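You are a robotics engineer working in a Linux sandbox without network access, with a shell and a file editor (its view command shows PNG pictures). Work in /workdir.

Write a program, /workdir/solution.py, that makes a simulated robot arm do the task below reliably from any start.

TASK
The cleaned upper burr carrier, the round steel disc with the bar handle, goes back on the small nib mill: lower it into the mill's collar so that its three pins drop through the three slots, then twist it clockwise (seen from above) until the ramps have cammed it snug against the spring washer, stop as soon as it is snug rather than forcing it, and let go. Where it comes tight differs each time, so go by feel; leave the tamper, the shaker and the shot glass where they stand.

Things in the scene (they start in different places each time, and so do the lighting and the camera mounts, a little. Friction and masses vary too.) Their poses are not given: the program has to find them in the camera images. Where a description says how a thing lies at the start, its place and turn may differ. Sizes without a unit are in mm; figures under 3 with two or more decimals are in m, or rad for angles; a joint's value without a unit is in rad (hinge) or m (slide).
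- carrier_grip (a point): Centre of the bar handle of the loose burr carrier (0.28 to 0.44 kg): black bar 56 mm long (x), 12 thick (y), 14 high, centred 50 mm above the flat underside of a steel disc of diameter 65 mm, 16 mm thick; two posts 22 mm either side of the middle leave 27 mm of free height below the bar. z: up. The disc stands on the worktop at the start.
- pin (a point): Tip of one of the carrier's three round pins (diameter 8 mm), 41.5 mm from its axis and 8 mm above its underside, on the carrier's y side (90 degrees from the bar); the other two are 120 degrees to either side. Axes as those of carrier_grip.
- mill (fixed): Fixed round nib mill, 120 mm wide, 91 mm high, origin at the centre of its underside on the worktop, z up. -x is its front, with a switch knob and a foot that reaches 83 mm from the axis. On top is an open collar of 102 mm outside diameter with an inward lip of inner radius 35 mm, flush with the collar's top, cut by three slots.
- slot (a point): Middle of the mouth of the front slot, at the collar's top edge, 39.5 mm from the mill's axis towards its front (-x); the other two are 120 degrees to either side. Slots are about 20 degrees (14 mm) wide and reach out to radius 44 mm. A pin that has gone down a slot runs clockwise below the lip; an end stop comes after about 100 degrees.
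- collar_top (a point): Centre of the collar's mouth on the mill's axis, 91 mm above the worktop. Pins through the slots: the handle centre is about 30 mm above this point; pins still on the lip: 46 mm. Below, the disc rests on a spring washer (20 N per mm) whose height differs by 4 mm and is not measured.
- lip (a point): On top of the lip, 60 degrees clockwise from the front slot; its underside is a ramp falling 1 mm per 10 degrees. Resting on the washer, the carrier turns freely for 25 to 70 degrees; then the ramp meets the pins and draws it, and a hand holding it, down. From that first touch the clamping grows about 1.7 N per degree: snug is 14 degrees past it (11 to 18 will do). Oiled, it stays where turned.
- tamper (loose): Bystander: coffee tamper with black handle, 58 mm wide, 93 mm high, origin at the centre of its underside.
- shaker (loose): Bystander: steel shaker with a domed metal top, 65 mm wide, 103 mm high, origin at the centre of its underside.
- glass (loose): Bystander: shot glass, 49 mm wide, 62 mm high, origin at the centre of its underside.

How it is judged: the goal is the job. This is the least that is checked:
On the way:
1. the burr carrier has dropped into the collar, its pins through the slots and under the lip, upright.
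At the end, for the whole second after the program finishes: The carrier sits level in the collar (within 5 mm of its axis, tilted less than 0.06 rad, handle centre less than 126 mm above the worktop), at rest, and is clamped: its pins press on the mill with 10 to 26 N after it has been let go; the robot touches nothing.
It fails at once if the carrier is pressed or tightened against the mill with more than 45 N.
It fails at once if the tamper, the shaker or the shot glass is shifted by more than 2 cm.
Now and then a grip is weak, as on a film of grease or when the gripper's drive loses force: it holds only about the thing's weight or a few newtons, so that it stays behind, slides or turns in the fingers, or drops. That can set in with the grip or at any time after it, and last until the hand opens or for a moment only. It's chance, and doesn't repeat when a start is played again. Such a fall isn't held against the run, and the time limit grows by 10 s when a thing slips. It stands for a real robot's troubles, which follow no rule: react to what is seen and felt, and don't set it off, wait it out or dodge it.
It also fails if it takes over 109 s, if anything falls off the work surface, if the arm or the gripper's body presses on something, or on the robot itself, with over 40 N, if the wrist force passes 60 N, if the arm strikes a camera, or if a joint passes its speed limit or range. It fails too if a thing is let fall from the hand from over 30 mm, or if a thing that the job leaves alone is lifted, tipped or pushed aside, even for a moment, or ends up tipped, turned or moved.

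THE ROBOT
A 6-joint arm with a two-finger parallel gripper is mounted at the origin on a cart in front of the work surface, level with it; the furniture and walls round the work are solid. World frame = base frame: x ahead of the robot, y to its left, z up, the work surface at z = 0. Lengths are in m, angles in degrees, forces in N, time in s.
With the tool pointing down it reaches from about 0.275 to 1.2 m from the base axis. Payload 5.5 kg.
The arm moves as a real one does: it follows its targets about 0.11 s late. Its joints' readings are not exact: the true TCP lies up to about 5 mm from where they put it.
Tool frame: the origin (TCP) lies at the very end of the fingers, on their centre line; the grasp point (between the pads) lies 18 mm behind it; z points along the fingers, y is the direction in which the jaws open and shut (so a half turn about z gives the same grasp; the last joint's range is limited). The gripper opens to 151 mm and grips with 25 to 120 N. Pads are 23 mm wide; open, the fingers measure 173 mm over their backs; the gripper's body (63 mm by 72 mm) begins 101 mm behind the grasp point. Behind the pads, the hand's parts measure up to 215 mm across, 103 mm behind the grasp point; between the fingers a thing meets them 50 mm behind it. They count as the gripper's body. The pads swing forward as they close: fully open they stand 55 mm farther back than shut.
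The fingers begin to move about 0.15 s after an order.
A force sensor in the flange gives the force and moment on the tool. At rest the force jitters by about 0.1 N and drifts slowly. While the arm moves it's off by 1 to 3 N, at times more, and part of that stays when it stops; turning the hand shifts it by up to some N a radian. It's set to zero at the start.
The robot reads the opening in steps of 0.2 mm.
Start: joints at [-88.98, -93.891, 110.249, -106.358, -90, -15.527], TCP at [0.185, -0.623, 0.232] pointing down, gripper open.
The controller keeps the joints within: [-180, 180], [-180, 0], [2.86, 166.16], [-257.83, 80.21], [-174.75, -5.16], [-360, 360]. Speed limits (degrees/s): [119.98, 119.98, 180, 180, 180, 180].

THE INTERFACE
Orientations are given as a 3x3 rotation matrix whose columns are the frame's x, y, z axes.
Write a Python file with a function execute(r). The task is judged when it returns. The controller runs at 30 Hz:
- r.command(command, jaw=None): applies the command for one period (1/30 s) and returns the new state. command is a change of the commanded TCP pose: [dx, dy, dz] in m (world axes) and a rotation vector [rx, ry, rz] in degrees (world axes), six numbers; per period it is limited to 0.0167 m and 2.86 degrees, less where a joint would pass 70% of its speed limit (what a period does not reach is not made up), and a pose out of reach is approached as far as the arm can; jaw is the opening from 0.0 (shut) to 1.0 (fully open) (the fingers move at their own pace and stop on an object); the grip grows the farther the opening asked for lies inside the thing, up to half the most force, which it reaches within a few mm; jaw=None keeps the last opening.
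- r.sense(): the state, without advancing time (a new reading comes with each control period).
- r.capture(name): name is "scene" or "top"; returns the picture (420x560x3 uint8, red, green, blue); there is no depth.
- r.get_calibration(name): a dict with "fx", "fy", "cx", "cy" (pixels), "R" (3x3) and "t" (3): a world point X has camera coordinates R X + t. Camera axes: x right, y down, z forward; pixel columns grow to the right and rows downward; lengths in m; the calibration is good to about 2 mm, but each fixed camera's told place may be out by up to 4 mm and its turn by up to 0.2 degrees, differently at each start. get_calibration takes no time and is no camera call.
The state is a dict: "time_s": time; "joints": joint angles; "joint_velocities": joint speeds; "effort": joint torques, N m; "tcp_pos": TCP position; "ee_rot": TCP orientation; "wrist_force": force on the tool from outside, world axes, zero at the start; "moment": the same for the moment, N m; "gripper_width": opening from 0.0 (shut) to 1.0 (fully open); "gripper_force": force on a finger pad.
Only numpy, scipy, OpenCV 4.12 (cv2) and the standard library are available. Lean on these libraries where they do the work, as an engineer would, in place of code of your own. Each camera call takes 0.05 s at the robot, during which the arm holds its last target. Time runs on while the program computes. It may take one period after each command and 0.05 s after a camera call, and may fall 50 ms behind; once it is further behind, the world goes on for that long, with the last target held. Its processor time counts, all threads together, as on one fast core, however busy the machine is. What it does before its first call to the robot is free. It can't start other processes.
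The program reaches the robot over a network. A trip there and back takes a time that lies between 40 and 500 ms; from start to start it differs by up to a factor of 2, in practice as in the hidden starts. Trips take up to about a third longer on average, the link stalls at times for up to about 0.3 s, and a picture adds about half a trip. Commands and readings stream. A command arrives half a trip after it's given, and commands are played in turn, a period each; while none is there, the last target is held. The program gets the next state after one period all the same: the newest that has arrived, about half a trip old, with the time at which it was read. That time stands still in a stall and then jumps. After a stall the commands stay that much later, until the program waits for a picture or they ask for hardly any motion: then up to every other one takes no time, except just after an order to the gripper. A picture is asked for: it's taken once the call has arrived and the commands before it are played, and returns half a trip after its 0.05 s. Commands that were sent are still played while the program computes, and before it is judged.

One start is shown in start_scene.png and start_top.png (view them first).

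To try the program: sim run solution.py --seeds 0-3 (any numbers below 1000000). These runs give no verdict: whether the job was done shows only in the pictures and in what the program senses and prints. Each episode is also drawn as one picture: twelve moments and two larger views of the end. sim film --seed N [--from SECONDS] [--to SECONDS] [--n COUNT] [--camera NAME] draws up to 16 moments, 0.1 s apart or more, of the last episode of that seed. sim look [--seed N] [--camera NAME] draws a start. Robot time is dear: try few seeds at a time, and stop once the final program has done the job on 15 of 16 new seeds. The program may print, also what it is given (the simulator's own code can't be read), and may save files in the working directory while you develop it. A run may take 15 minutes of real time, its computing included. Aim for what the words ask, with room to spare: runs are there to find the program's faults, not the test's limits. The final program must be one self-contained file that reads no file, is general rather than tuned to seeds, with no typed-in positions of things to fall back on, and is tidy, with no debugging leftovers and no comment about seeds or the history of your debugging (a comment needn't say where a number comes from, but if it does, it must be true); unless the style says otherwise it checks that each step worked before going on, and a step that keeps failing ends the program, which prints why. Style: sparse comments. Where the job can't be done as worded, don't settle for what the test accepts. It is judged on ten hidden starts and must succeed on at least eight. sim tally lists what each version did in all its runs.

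View /workdir/start_scene.png

View /workdir/start_top.png

```bash
cd /workdir; ls -la; sim --help; nproc; python3 -V
```

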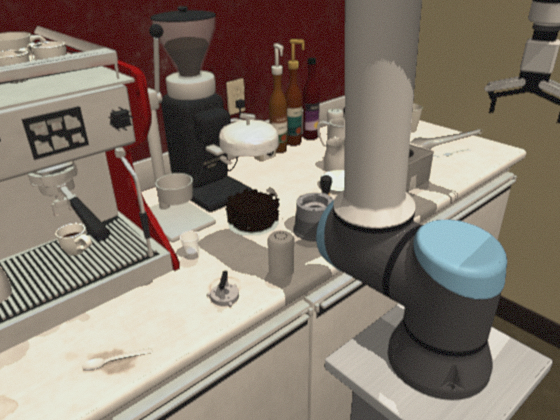

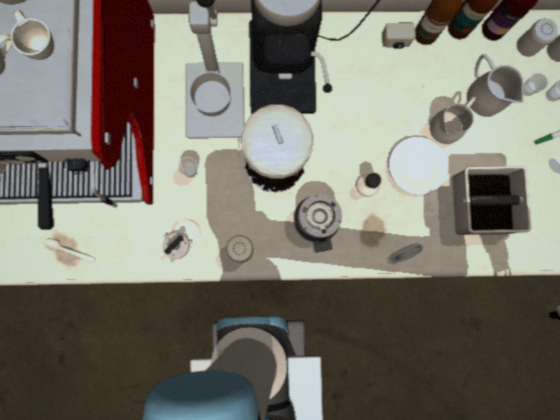

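```text
total 772
drwxr-xr-x  3 agent agent   4096 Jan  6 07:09 .
drwxr-xr-x 23 root  root    4096 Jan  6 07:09 ..
drwxr-xr-x  2 agent agent   4096 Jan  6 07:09 pics
-rw-r--r--  1 agent agent 428788 Jan  1  1970 start_scene.png
-rw-r--r--  1 agent agent 345951 Jan  1  1970 start_top.png
usage: sim [-h] {run,look,film,tally} ...

positional arguments:
  {run,look,film,tally}

options:
  -h, --help            show this help message and exit
4
Python 3.13.15
```

```bash
cd /workdir; sim run --help; sim look --help; sim film --help; sim tally; ls pics; python3 -c "
import cv2
a=cv2.imread('start_top.png');b=cv2.imread('start_scene.png')
cv2.imwrite('z.png',np:=cv2.vconcat([cv2.resize(a[140:290,140:400],None,fx=5,fy=5,interpolation=cv2.INTER_CUBIC),cv2.resize(b[165:320,140:400],None,fx=5,fy=5,interpolation=cv2.INTER_CUBIC)]))"
```

View /workdir/z.png

```text
usage: sim run [-h] [--seeds SEEDS] [--film] program

positional arguments:
  program

options:
  -h, --help     show this help message and exit
  --seeds SEEDS
  --film
usage: sim look [-h] [--seed SEED] [--camera CAMERA]

options:
  -h, --help       show this help message and exit
  --seed SEED
  --camera CAMERA
usage: sim film [-h] [--seed SEED] [--from START] [--to STOP] [--n N]
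                [--camera CAMERA]

options:
  -h, --help       show this help message and exit
  --seed SEED
  --from START
  --to STOP
  --n N
  --camera CAMERA
no runs yet
```

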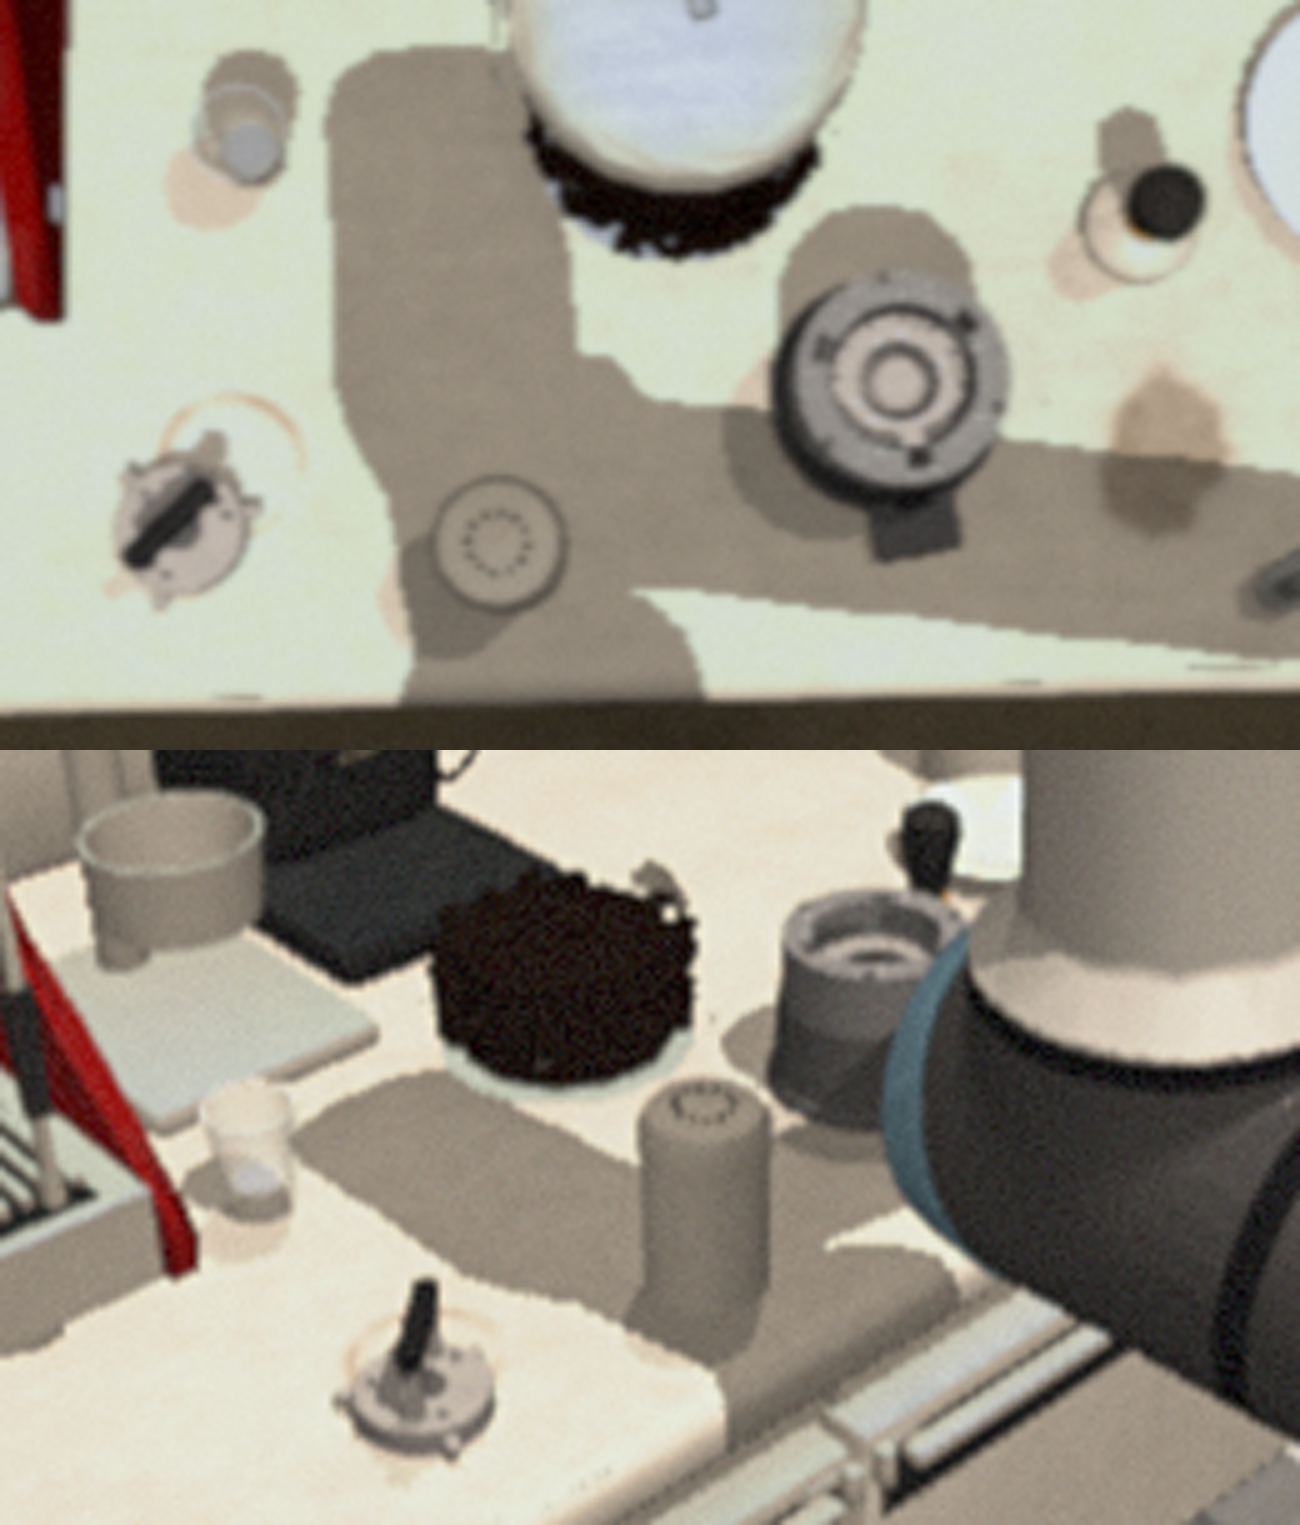

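```bash
cd /workdir; mkdir -p data; cat > grab.py <<'E'
import numpy as np, pickle, glob
def execute(r):
    d={'s':r.sense()}
    for n in ('top','scene'):
        d[n+'_cal']=r.get_calibration(n)
        d[n]=[r.capture(n) for _ in range(3 if n=='top' else 2)]
    print(d['s'],d['top_cal'],d['scene_cal'],r.sense()['time_s'])
    pickle.dump(d,open('/workdir/data/g_%08.0f.pkl'%(abs(d['top_cal']['t'][0])*1e8),'wb'))
E
time sim run grab.py --seeds 0-11; ls -ltr data pics
```

```text
seed 0: ran (3.11 s)
  peaks (forces smoothed over 0.04 s; joint_speed as a share of its limit): {'wrist_N': 0.04, 'joint_speed': 0.0}
  printed:
    {'time_s': 0.0, 'joints': array([ -88.98054309,  -93.89069154,  110.24891404, -106.35809178,
            -90.00012969,  -15.52766572]), 'joint_velocities': array([ 0.10938847, -0.0397343 , -0.19143173, -0.06499932, -0.17483611,
           -0.00275096]), 'effort': array([ 1.37329068e-02, -4.03755156e+01, -4.71671324e+01, -4.52756961e+00,
            9.50248374e-03,  6.09795681e-03]), 'tcp_pos': array([ 0.18511448, -0.62309584,  0.23200743]), 'ee_rot': array([[ 2.84803825e-01, -9.58585824e-01, -2.30381028e-06],
           [-9.58585824e-01, -2.84803825e-01,  2.24101708e-06],
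           [-2.80434119e-06,  1.57014964e-06, -1.00000000e+00]]), 'wrist_force': array([0., 0., 0.]), 'moment': array([-6.06161435e-05, -8.52888504e-04,  5.15921126e-04]), 'gripper_force': 0.0, 'gripper_width': 0.9994827586206897} {'fx': 553.3871435733843, 'fy': 553.3871435733843, 'cx': 272.0040441864025, 'cy': 207.51689916828204, 'R': array([[ 0.00406629, -0.99998947,  0.0021284 ],
           [-0.99163026, -0.00430695, -0.1290383 ],
           [ 0.1290461 , -0.00158588, -0.99163733]]), 't': array([-0.02573947,  0.52654879,  1.32817215])} {'fx': 483.38182988394914, 'fy': 483.38182988394914, 'cx': 273.55636902752394, 'cy': 215.1803002025053, 'R': array([[-0.66703842, -0.74465255, -0.02350184],
           [-0.37460915,  0.36249762, -0.85338354],
           [ 0.64399358, -0.5604356 , -0.52075349]]), 't': array([0.28725177, 0.26882644, 0.92756055])} 1.7
seed 1: ran (2.69 s)
  peaks (forces smoothed over 0.04 s; joint_speed as a share of its limit): {'wrist_N': 0.04, 'joint_speed': 0.0}
  printed:
    {'time_s': 0.0, 'joints': array([ -88.9803024 ,  -93.89047096,  110.24857838, -106.35833136,
            -90.0000617 ,  -15.52702908]), 'joint_velocities': array([-0.01521751,  0.04810423, -0.16485542,  0.00249498,  0.17190344,
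            0.15447317]), 'effort': array([ 1.70963039e-02, -4.03958540e+01, -4.71594560e+01, -4.52526626e+00,
            2.66416071e-02,  1.43373600e-02]), 'tcp_pos': array([ 0.18511766, -0.62310021,  0.23200944]), 'ee_rot': array([[ 2.84797201e-01, -9.58587792e-01, -1.00716685e-06],
           [-9.58587792e-01, -2.84797201e-01, -3.92693075e-06],
           [ 3.47746958e-06,  2.08383673e-06, -1.00000000e+00]]), 'wrist_force': array([0., 0., 0.]), 'moment': array([0.00988546, 0.00658993, 0.00372495]), 'gripper_force': 0.0, 'gripper_width': 0.9994827586206897} {'fx': 553.3871435733843, 'fy': 553.3871435733843, 'cx': 272.0040441864025, 'cy': 207.51689916828204, 'R': array([[-0.01929169, -0.99979639,  0.00591664],
           [-0.99434614,  0.0185678 , -0.10455142],
           [ 0.10442028, -0.00790016, -0.99450188]]), 't': array([-0.03416983,  0.4962213 ,  1.33743965])} {'fx': 483.38182988394914, 'fy': 483.38182988394914, 'cx': 273.55636902752394, 'cy': 215.1803002025053, 'R': array([[-0.63876088, -0.76939323, -0.00431306],
           [-0.39869133,  0.33578304, -0.853402  ],
           [ 0.65804997, -0.54340023, -0.52123548]]), 't': array([0.32131139, 0.28252983, 0.92334584])} 1.3167
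seed 2: ran (2.39 s)
  peaks (forces smoothed over 0.04 s; joint_speed as a share of its limit): {'wrist_N': 0.04, 'joint_speed': 0.0}
  printed:
    {'time_s': 0.0, 'joints': array([ -88.97997844,  -93.89046272,  110.24873318, -106.35811422,
            -90.00032357,  -15.52683598]), 'joint_velocities': array([-0.0376879 , -0.06439764,  0.10360164,  0.07500749,  0.08459286,
           -0.13524594]), 'effort': array([ 1.37886249e-02, -4.04095258e+01, -4.71677385e+01, -4.52787881e+00,
            1.09098357e-02, -1.12784205e-02]), 'tcp_pos': array([ 0.18511931, -0.62309617,  0.23200709]), 'ee_rot': array([[ 2.84799390e-01, -9.58587141e-01, -5.69493993e-06],
           [-9.58587141e-01, -2.84799390e-01,  2.62596701e-06],
           [-4.13913363e-06,  4.71122238e-06, -1.00000000e+00]]), 'wrist_force': array([0., 0., 0.]), 'moment': array([-0.00015175,  0.00143614,  0.00108299]), 'gripper_force': 0.0, 'gripper_width': 0.9994827586206897} {'fx': 553.3871435733843, 'fy': 553.3871435733843, 'cx': 272.0040441864025, 'cy': 207.51689916828204, 'R': array([[-0.02893476, -0.99956344, -0.00597562],
           [-0.99181019,  0.02945329, -0.12427813],
           [ 0.12439987,  0.00233073, -0.99222943]]), 't': array([-0.02117413,  0.51109762,  1.3559483 ])} {'fx': 483.38182988394914, 'fy': 483.38182988394914, 'cx': 273.55636902752394, 'cy': 215.1803002025053, 'R': array([[-0.64548014, -0.76377434,  0.00203548],
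           [-0.40191098,  0.33739395, -0.85125372],
           [ 0.64947899, -0.55028545, -0.52475038]]), 't': array([0.28354959, 0.28296975, 0.93276085])} 1.0417
seed 3: ran (2.6 s)
  peaks (forces smoothed over 0.04 s; joint_speed as a share of its limit): {'wrist_N': 0.04, 'joint_speed': 0.0}
  printed:
    {'time_s': 0.0, 'joints': array([ -88.98021188,  -93.89050603,  110.24849278, -106.35814157,
            -89.99973776,  -15.5271559 ]), 'joint_velocities': array([-0.06736253,  0.10637076,  0.00873528,  0.11087626, -0.06018672,
           -0.09293089]), 'effort': array([ 8.07280601e-04, -4.04324956e+01, -4.71712327e+01, -4.51047812e+00,
            1.82288332e-02, -2.33027112e-03]), 'tcp_pos': array([ 0.1851209 , -0.62309936,  0.23201042]), 'ee_rot': array([[ 2.84800837e-01, -9.58586711e-01,  4.62434189e-06],
           [-9.58586711e-01, -2.84800837e-01, -2.62019770e-06],
           [ 3.82870313e-06, -3.68659819e-06, -1.00000000e+00]]), 'wrist_force': array([0., 0., 0.]), 'moment': array([-0.00778228,  0.00121892,  0.00593263]), 'gripper_force': 0.0, 'gripper_width': 0.9994827586206897} {'fx': 553.3871435733843, 'fy': 553.3871435733843, 'cx': 272.0040441864025, 'cy': 207.51689916828204, 'R': array([[-0.0125219 , -0.99990826, -0.00516444],
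           [-0.9936387 ,  0.01302113, -0.11185968],
           [ 0.11191667,  0.00373089, -0.99371059]]), 't': array([-0.02825258,  0.50844304,  1.35594207])} {'fx': 483.38182988394914, 'fy': 483.38182988394914, 'cx': 273.55636902752394, 'cy': 215.1803002025053, 'R': array([[-0.63090924, -0.77558869,  0.02038902],
           [-0.41545362,  0.31552668, -0.8531361 ],
           [ 0.65524943, -0.54672214, -0.52128983]]), 't': array([0.2963918 , 0.2977013 , 0.93220912])} 1.2333
seed 4: ran (2.88 s)
  peaks (forces smoothed over 0.04 s; joint_speed as a share of its limit): {'wrist_N': 0.04, 'joint_speed': 0.0}
  printed:
    {'time_s': 0.0, 'joints': array([ -88.98024568,  -93.89046083,  110.24866522, -106.35794858,
            -90.00001149,  -15.52717231]), 'joint_velocities': array([-0.00041083,  0.05900923, -0.06223702, -0.07043697, -0.10775688,
            0.04011142]), 'effort': array([ 1.10837394e-02, -4.04215598e+01, -4.71713022e+01, -4.52172813e+00,
           -2.96094193e-03, -8.59346430e-03]), 'tcp_pos': array([ 0.18511857, -0.62309651,  0.23200751]), 'ee_rot': array([[ 2.84800546e-01, -9.58586798e-01, -2.80028790e-07],
           [-9.58586798e-01, -2.84800546e-01,  4.46046853e-06],
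           [-4.35549860e-06, -1.00191197e-06, -1.00000000e+00]]), 'wrist_force': array([0., 0., 0.]), 'moment': array([ 0.00138052, -0.00258202,  0.0120826 ]), 'gripper_force': 0.0, 'gripper_width': 0.9994827586206897} {'fx': 553.3871435733843, 'fy': 553.3871435733843, 'cx': 272.0040441864025, 'cy': 207.51689916828204, 'R': array([[-0.03143758, -0.99949366,  0.00490906],
           [-0.99089606,  0.03052314, -0.13112339],
           [ 0.13090715, -0.00898657, -0.9913539 ]]), 't': array([-0.0299123 ,  0.53360039,  1.32094765])} {'fx': 483.38182988394914, 'fy': 483.38182988394914, 'cx': 273.55636902752394, 'cy': 215.1803002025053, 'R': array([[-0.64852032, -0.76117353,  0.00602171],
           [-0.40762055,  0.34059024, -0.84725662],
           [ 0.64285837, -0.5519177 , -0.53114966]]), 't': array([0.30532029, 0.28666566, 0.94625422])} 1.4833
seed 5: ran (2.48 s)
  peaks (forces smoothed over 0.04 s; joint_speed as a share of its limit): {'wrist_N': 0.04, 'joint_speed': 0.0}
  printed:
    {'time_s': 0.0, 'joints': array([ -88.98019374,  -93.89071604,  110.24860263, -106.35850862,
            -89.99996577,  -15.52747474]), 'joint_velocities': array([ 0.06824576,  0.20650923, -0.09883203, -0.15083189,  0.03094473,
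           -0.00558408]), 'effort': array([ 1.26179008e-02, -4.04499864e+01, -4.71868372e+01, -4.51457945e+00,
           -7.12374333e-03,  7.11481701e-03]), 'tcp_pos': array([ 0.18511953, -0.62310063,  0.2320122 ]), 'ee_rot': array([[ 2.84806475e-01, -9.58585036e-01,  7.90541875e-07],
           [-9.58585036e-01, -2.84806475e-01, -1.08440949e-05],
           [ 1.06201385e-05,  2.33066682e-06, -1.00000000e+00]]), 'wrist_force': array([0., 0., 0.]), 'moment': array([-0.01162818, -0.00408976, -0.00099205]), 'gripper_force': 0.0, 'gripper_width': 0.9994827586206897} {'fx': 553.3871435733843, 'fy': 553.3871435733843, 'cx': 272.0040441864025, 'cy': 207.51689916828204, 'R': array([[-0.01841326, -0.99982947,  0.00140518],
           [-0.99050864,  0.01805011, -0.13626016],
           [ 0.13621156, -0.00390084, -0.99067209]]), 't': array([-0.02968894,  0.51816035,  1.35101734])} {'fx': 483.38182988394914, 'fy': 483.38182988394914, 'cx': 273.55636902752394, 'cy': 215.1803002025053, 'R': array([[-0.64238519, -0.76629725, -0.01139269],
           [-0.3754017 ,  0.32758883, -0.86704044],
           [ 0.66814282, -0.55269711, -0.4981075 ]]), 't': array([0.32390714, 0.29602493, 0.92537594])} 1.1167
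seed 6: ran (2.66 s, 0.06 s of it while the program computed)
  peaks (forces smoothed over 0.04 s; joint_speed as a share of its limit): {'wrist_N': 0.04, 'joint_speed': 0.0}
  printed:
    {'time_s': 0.0, 'joints': array([ -88.98056472,  -93.89075557,  110.24859394, -106.35824483,
            -90.00040355,  -15.52687753]), 'joint_velocities': array([-0.07812764,  0.1716951 ,  0.00229043, -0.08466444, -0.08231713,
            0.05355435]), 'effort': array([ 6.26080736e-03, -4.04231969e+01, -4.71687647e+01, -4.50719332e+00,
            2.57534670e-02,  6.82939727e-03]), 'tcp_pos': array([ 0.18511241, -0.62310009,  0.23201219]), 'ee_rot': array([[ 2.84790276e-01, -9.58589849e-01, -6.91602390e-06],
           [-9.58589849e-01, -2.84790276e-01, -7.21834994e-06],
           [ 4.94982062e-06,  8.68534618e-06, -1.00000000e+00]]), 'wrist_force': array([0., 0., 0.]), 'moment': array([ 0.00143825, -0.00778177,  0.00536581]), 'gripper_force': 0.0, 'gripper_width': 0.9994827586206897} {'fx': 553.3871435733843, 'fy': 553.3871435733843, 'cx': 272.0040441864025, 'cy': 207.51689916828204, 'R': array([[ 0.02298323, -0.99973159, -0.00291793],
           [-0.99234198, -0.02245884, -0.12146193],
           [ 0.1213638 ,  0.00568717, -0.9925918 ]]), 't': array([-0.0566184 ,  0.50464513,  1.35745535])} {'fx': 483.38182988394914, 'fy': 483.38182988394914, 'cx': 273.55636902752394, 'cy': 215.1803002025053, 'R': array([[-0.65962073, -0.75135902, -0.01897697],
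           [-0.37969522,  0.35491329, -0.85432318],
           [ 0.6486386 , -0.55632381, -0.51939559]]), 't': array([0.32207278, 0.29193323, 0.94207504])} 1.2417
seed 7: ran (2.76 s)
  peaks (forces smoothed over 0.04 s; joint_speed as a share of its limit): {'wrist_N': 0.04, 'joint_speed': 0.0}
  printed:
    {'time_s': 0.0, 'joints': array([ -88.98047652,  -93.89045262,  110.24854266, -106.35860105,
            -90.00000955,  -15.5273968 ]), 'joint_velocities': array([-0.05257106,  0.02314689, -0.00146357,  0.02622197,  0.12482217,
           -0.10690802]), 'effort': array([ 1.06810055e-02, -4.04057100e+01, -4.71813361e+01, -4.49240182e+00,
           -9.74535734e-04, -2.16756159e-02]), 'tcp_pos': array([ 0.18511617, -0.62310301,  0.23201022]), 'ee_rot': array([[ 2.84800440e-01, -9.58586829e-01, -8.01574258e-09],
           [-9.58586829e-01, -2.84800440e-01, -8.92043201e-06],
           [ 8.54872575e-06,  2.54822674e-06, -1.00000000e+00]]), 'wrist_force': array([0., 0., 0.]), 'moment': array([ 0.00917022, -0.00319635, -0.0084669 ]), 'gripper_force': 0.0, 'gripper_width': 0.9994827586206897} {'fx': 553.3871435733843, 'fy': 553.3871435733843, 'cx': 272.0040441864025, 'cy': 207.51689916828204, 'R': array([[-0.01658409, -0.99953459,  0.02560416],
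           [-0.99381932,  0.01366727, -0.11016514],
           [ 0.10976393, -0.0272729 , -0.99358345]]), 't': array([-0.05222338,  0.50489042,  1.32994763])} {'fx': 483.38182988394914, 'fy': 483.38182988394914, 'cx': 273.55636902752394, 'cy': 215.1803002025053, 'R': array([[-0.64419193, -0.76477347, -0.01175979],
           [-0.37121821,  0.32605723, -0.86941574],
           [ 0.66874046, -0.55570515, -0.49394128]]), 't': array([0.29376548, 0.29641465, 0.92367865])} 1.3833
seed 8: ran (2.62 s)
  peaks (forces smoothed over 0.04 s; joint_speed as a share of its limit): {'wrist_N': 0.04, 'joint_speed': 0.0}
  printed:
    {'time_s': 0.0, 'joints': array([ -88.98028722,  -93.89061816,  110.24816493, -106.35797871,
            -89.99984462,  -15.52680226]), 'joint_velocities': array([-0.04299711,  0.07471755, -0.0024333 ,  0.01244506, -0.02096914,
            0.04120808]), 'effort': array([ 8.34979043e-03, -4.04356699e+01, -4.71942438e+01, -4.49287293e+00,
           -4.88191729e-03, -5.55766744e-03]), 'tcp_pos': array([ 0.18511937, -0.62310159,  0.23201513]), 'ee_rot': array([[ 2.84793660e-01, -9.58588844e-01,  2.84562596e-06],
           [-9.58588844e-01, -2.84793660e-01, -7.48922482e-06],
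           [ 7.98950359e-06, -5.94901549e-07, -1.00000000e+00]]), 'wrist_force': array([0., 0., 0.]), 'moment': array([-0.00871742,  0.00305303,  0.0018512 ]), 'gripper_force': 0.0, 'gripper_width': 0.9994827586206897} {'fx': 553.3871435733843, 'fy': 553.3871435733843, 'cx': 272.0040441864025, 'cy': 207.51689916828204, 'R': array([[-0.02812229, -0.99955038,  0.01040047],
           [-0.98977364,  0.02638858, -0.14018484],
           [ 0.13984735, -0.01423643, -0.99007073]]), 't': array([-0.03168452,  0.52104506,  1.33887638])} {'fx': 483.38182988394914, 'fy': 483.38182988394914, 'cx': 273.55636902752394, 'cy': 215.1803002025053, 'R': array([[-0.62675791, -0.77910219,  0.01320193],
           [-0.40072847,  0.30774774, -0.86296467],
           [ 0.6682748 , -0.54616033, -0.50509176]]), 't': array([0.29896579, 0.30909295, 0.94615908])} 1.25
seed 9: ran (2.73 s)
  peaks (forces smoothed over 0.04 s; joint_speed as a share of its limit): {'wrist_N': 0.04, 'joint_speed': 0.0}
  printed:
    {'time_s': 0.0, 'joints': array([ -88.97999754,  -93.89081042,  110.24897695, -106.35768465,
            -90.00039154,  -15.52699625]), 'joint_velocities': array([-0.10942831, -0.04068549, -0.06405885, -0.00133007,  0.0062139 ,
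           -0.08888992]), 'effort': array([ 8.63012260e-04, -4.04130882e+01, -4.71671611e+01, -4.53565407e+00,
           -4.32991217e-03,  2.02292769e-02]), 'tcp_pos': array([ 0.18511852, -0.62309055,  0.23200715]), 'ee_rot': array([[ 2.84801752e-01, -9.58586440e-01, -6.98226956e-06],
           [-9.58586440e-01, -2.84801752e-01,  8.28748385e-06],
           [-9.93283224e-06,  4.33281900e-06, -1.00000000e+00]]), 'wrist_force': array([0., 0., 0.]), 'moment': array([ 0.00188526, -0.00467173, -0.00442042]), 'gripper_force': 0.0, 'gripper_width': 0.9994827586206897} {'fx': 553.3871435733843, 'fy': 553.3871435733843, 'cx': 272.0040441864025, 'cy': 207.51689916828204, 'R': array([[ 0.01096872, -0.99986354, -0.01235292],
           [-0.99021537, -0.00914253, -0.13924778],
           [ 0.13911584,  0.01375942, -0.99018052]]), 't': array([-0.02587604,  0.5171119 ,  1.34657083])} {'fx': 483.38182988394914, 'fy': 483.38182988394914, 'cx': 273.55636902752394, 'cy': 215.1803002025053, 'R': array([[-0.67408368, -0.73863122, -0.00592558],
           [-0.3646187 ,  0.3397106 , -0.86697746],
           [ 0.6423896 , -0.58225478, -0.49831212]]), 't': array([0.29009451, 0.28609125, 0.94511395])} 1.35
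seed 10: ran (2.46 s)
  peaks (forces smoothed over 0.04 s; joint_speed as a share of its limit): {'wrist_N': 0.04, 'joint_speed': 0.0}
  printed:
    {'time_s': 0.0, 'joints': array([ -88.98030552,  -93.89022049,  110.24859939, -106.35796745,
            -89.99994257,  -15.52735538]), 'joint_velocities': array([ 0.07774676,  0.06968717,  0.10085265, -0.05072538,  0.02041454,
            0.00591733]), 'effort': array([ 1.31982685e-03, -4.04279386e+01, -4.71828626e+01, -4.50783451e+00,
            3.08426903e-02,  5.19920893e-04]), 'tcp_pos': array([ 0.18511842, -0.62309768,  0.23200569]), 'ee_rot': array([[ 2.84802608e-01, -9.58586185e-01,  8.74316519e-07],
           [-9.58586185e-01, -2.84802608e-01,  7.19778701e-06],
           [-6.65069157e-06, -2.88805625e-06, -1.00000000e+00]]), 'wrist_force': array([0., 0., 0.]), 'moment': array([-0.00818614,  0.00527063,  0.0044969 ]), 'gripper_force': 0.0, 'gripper_width': 0.9994827586206897} {'fx': 553.3871435733843, 'fy': 553.3871435733843, 'cx': 272.0040441864025, 'cy': 207.51689916828204, 'R': array([[-0.02879109, -0.99951346,  0.01199646],
           [-0.99210656,  0.02710826, -0.12243246],
           [ 0.12204769, -0.01542673, -0.99240434]]), 't': array([-0.0433982 ,  0.51231302,  1.35920647])} {'fx': 483.38182988394914, 'fy': 483.38182988394914, 'cx': 273.55636902752394, 'cy': 215.1803002025053, 'R': array([[-0.62764446, -0.77814224,  0.02360277],
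           [-0.40893506,  0.30374258, -0.86053039],
           [ 0.66244588, -0.54975913, -0.50885199]]), 't': array([0.29351849, 0.28912888, 0.93687371])} 1.1
seed 11: ran (2.97 s)
  peaks (forces smoothed over 0.04 s; joint_speed as a share of its limit): {'wrist_N': 0.04, 'joint_speed': 0.0}
  printed:
    {'time_s': 0.0, 'joints': array([ -88.98001146,  -93.89055257,  110.24826058, -106.35875032,
            -89.99993662,  -15.52682746]), 'joint_velocities': array([ 0.09359954, -0.0314833 , -0.1718653 , -0.14207506, -0.0513601 ,
           -0.04359239]), 'effort': array([-1.49899149e-04, -4.04287496e+01, -4.71922750e+01, -4.49446253e+00,
            1.70926724e-02, -3.28997564e-02]), 'tcp_pos': array([ 0.18512181, -0.62310521,  0.23201491]), 'ee_rot': array([[ 2.84798695e-01, -9.58587348e-01,  1.42992004e-06],
           [-9.58587348e-01, -2.84798695e-01, -1.81692445e-05],
           [ 1.78240472e-05,  3.80387385e-06, -1.00000000e+00]]), 'wrist_force': array([0., 0., 0.]), 'moment': array([ 0.00535664, -0.00990034, -0.00884193]), 'gripper_force': 0.0, 'gripper_width': 0.9994827586206897} {'fx': 553.3871435733843, 'fy': 553.3871435733843, 'cx': 272.0040441864025, 'cy': 207.51689916828204, 'R': array([[ 9.54440997e-03, -9.99954357e-01,  4.32989521e-04],
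           [-9.89109811e-01, -9.50449748e-03, -1.46872213e-01],
           [ 1.46869625e-01,  9.73534436e-04, -9.89155380e-01]]), 't': array([-0.03895571,  0.52932242,  1.3157907 ])} {'fx': 483.38182988394914, 'fy': 483.38182988394914, 'cx': 273.55636902752394, 'cy': 215.1803002025053, 'R': array([[-0.62948145, -0.77676264,  0.01982186],
           [-0.4192144 ,  0.31802753, -0.85036332],
           [ 0.65422656, -0.54359754, -0.52582251]]), 't': array([0.29779654, 0.2878801 , 0.9560957 ])} 1.575
12 run
pics:
total 0

data:
total 41376
-rw-r--r-- 1 agent agent 3529533 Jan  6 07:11 g_02573947.pkl
-rw-r--r-- 1 agent agent 3529533 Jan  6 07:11 g_02117413.pkl
-rw-r--r-- 1 agent agent 3529533 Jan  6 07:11 g_02825258.pkl
-rw-r--r-- 1 agent agent 3529533 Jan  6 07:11 g_03416983.pkl
-rw-r--r-- 1 agent agent 3529533 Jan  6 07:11 g_02991230.pkl
-rw-r--r-- 1 agent agent 3529533 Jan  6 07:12 g_05661840.pkl
-rw-r--r-- 1 agent agent 3529533 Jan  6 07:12 g_02968894.pkl
-rw-r--r-- 1 agent agent 3529533 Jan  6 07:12 g_05222338.pkl
-rw-r--r-- 1 agent agent 3529533 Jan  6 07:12 g_03168452.pkl
-rw-r--r-- 1 agent agent 3529533 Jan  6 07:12 g_02587604.pkl
-rw-r--r-- 1 agent agent 3529533 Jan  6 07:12 g_04339820.pkl
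-rw-r--r-- 1 agent agent 3529533 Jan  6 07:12 g_03895571.pkl

real	1m11.027s
user	0m0.030s
sys	0m0.009s
```

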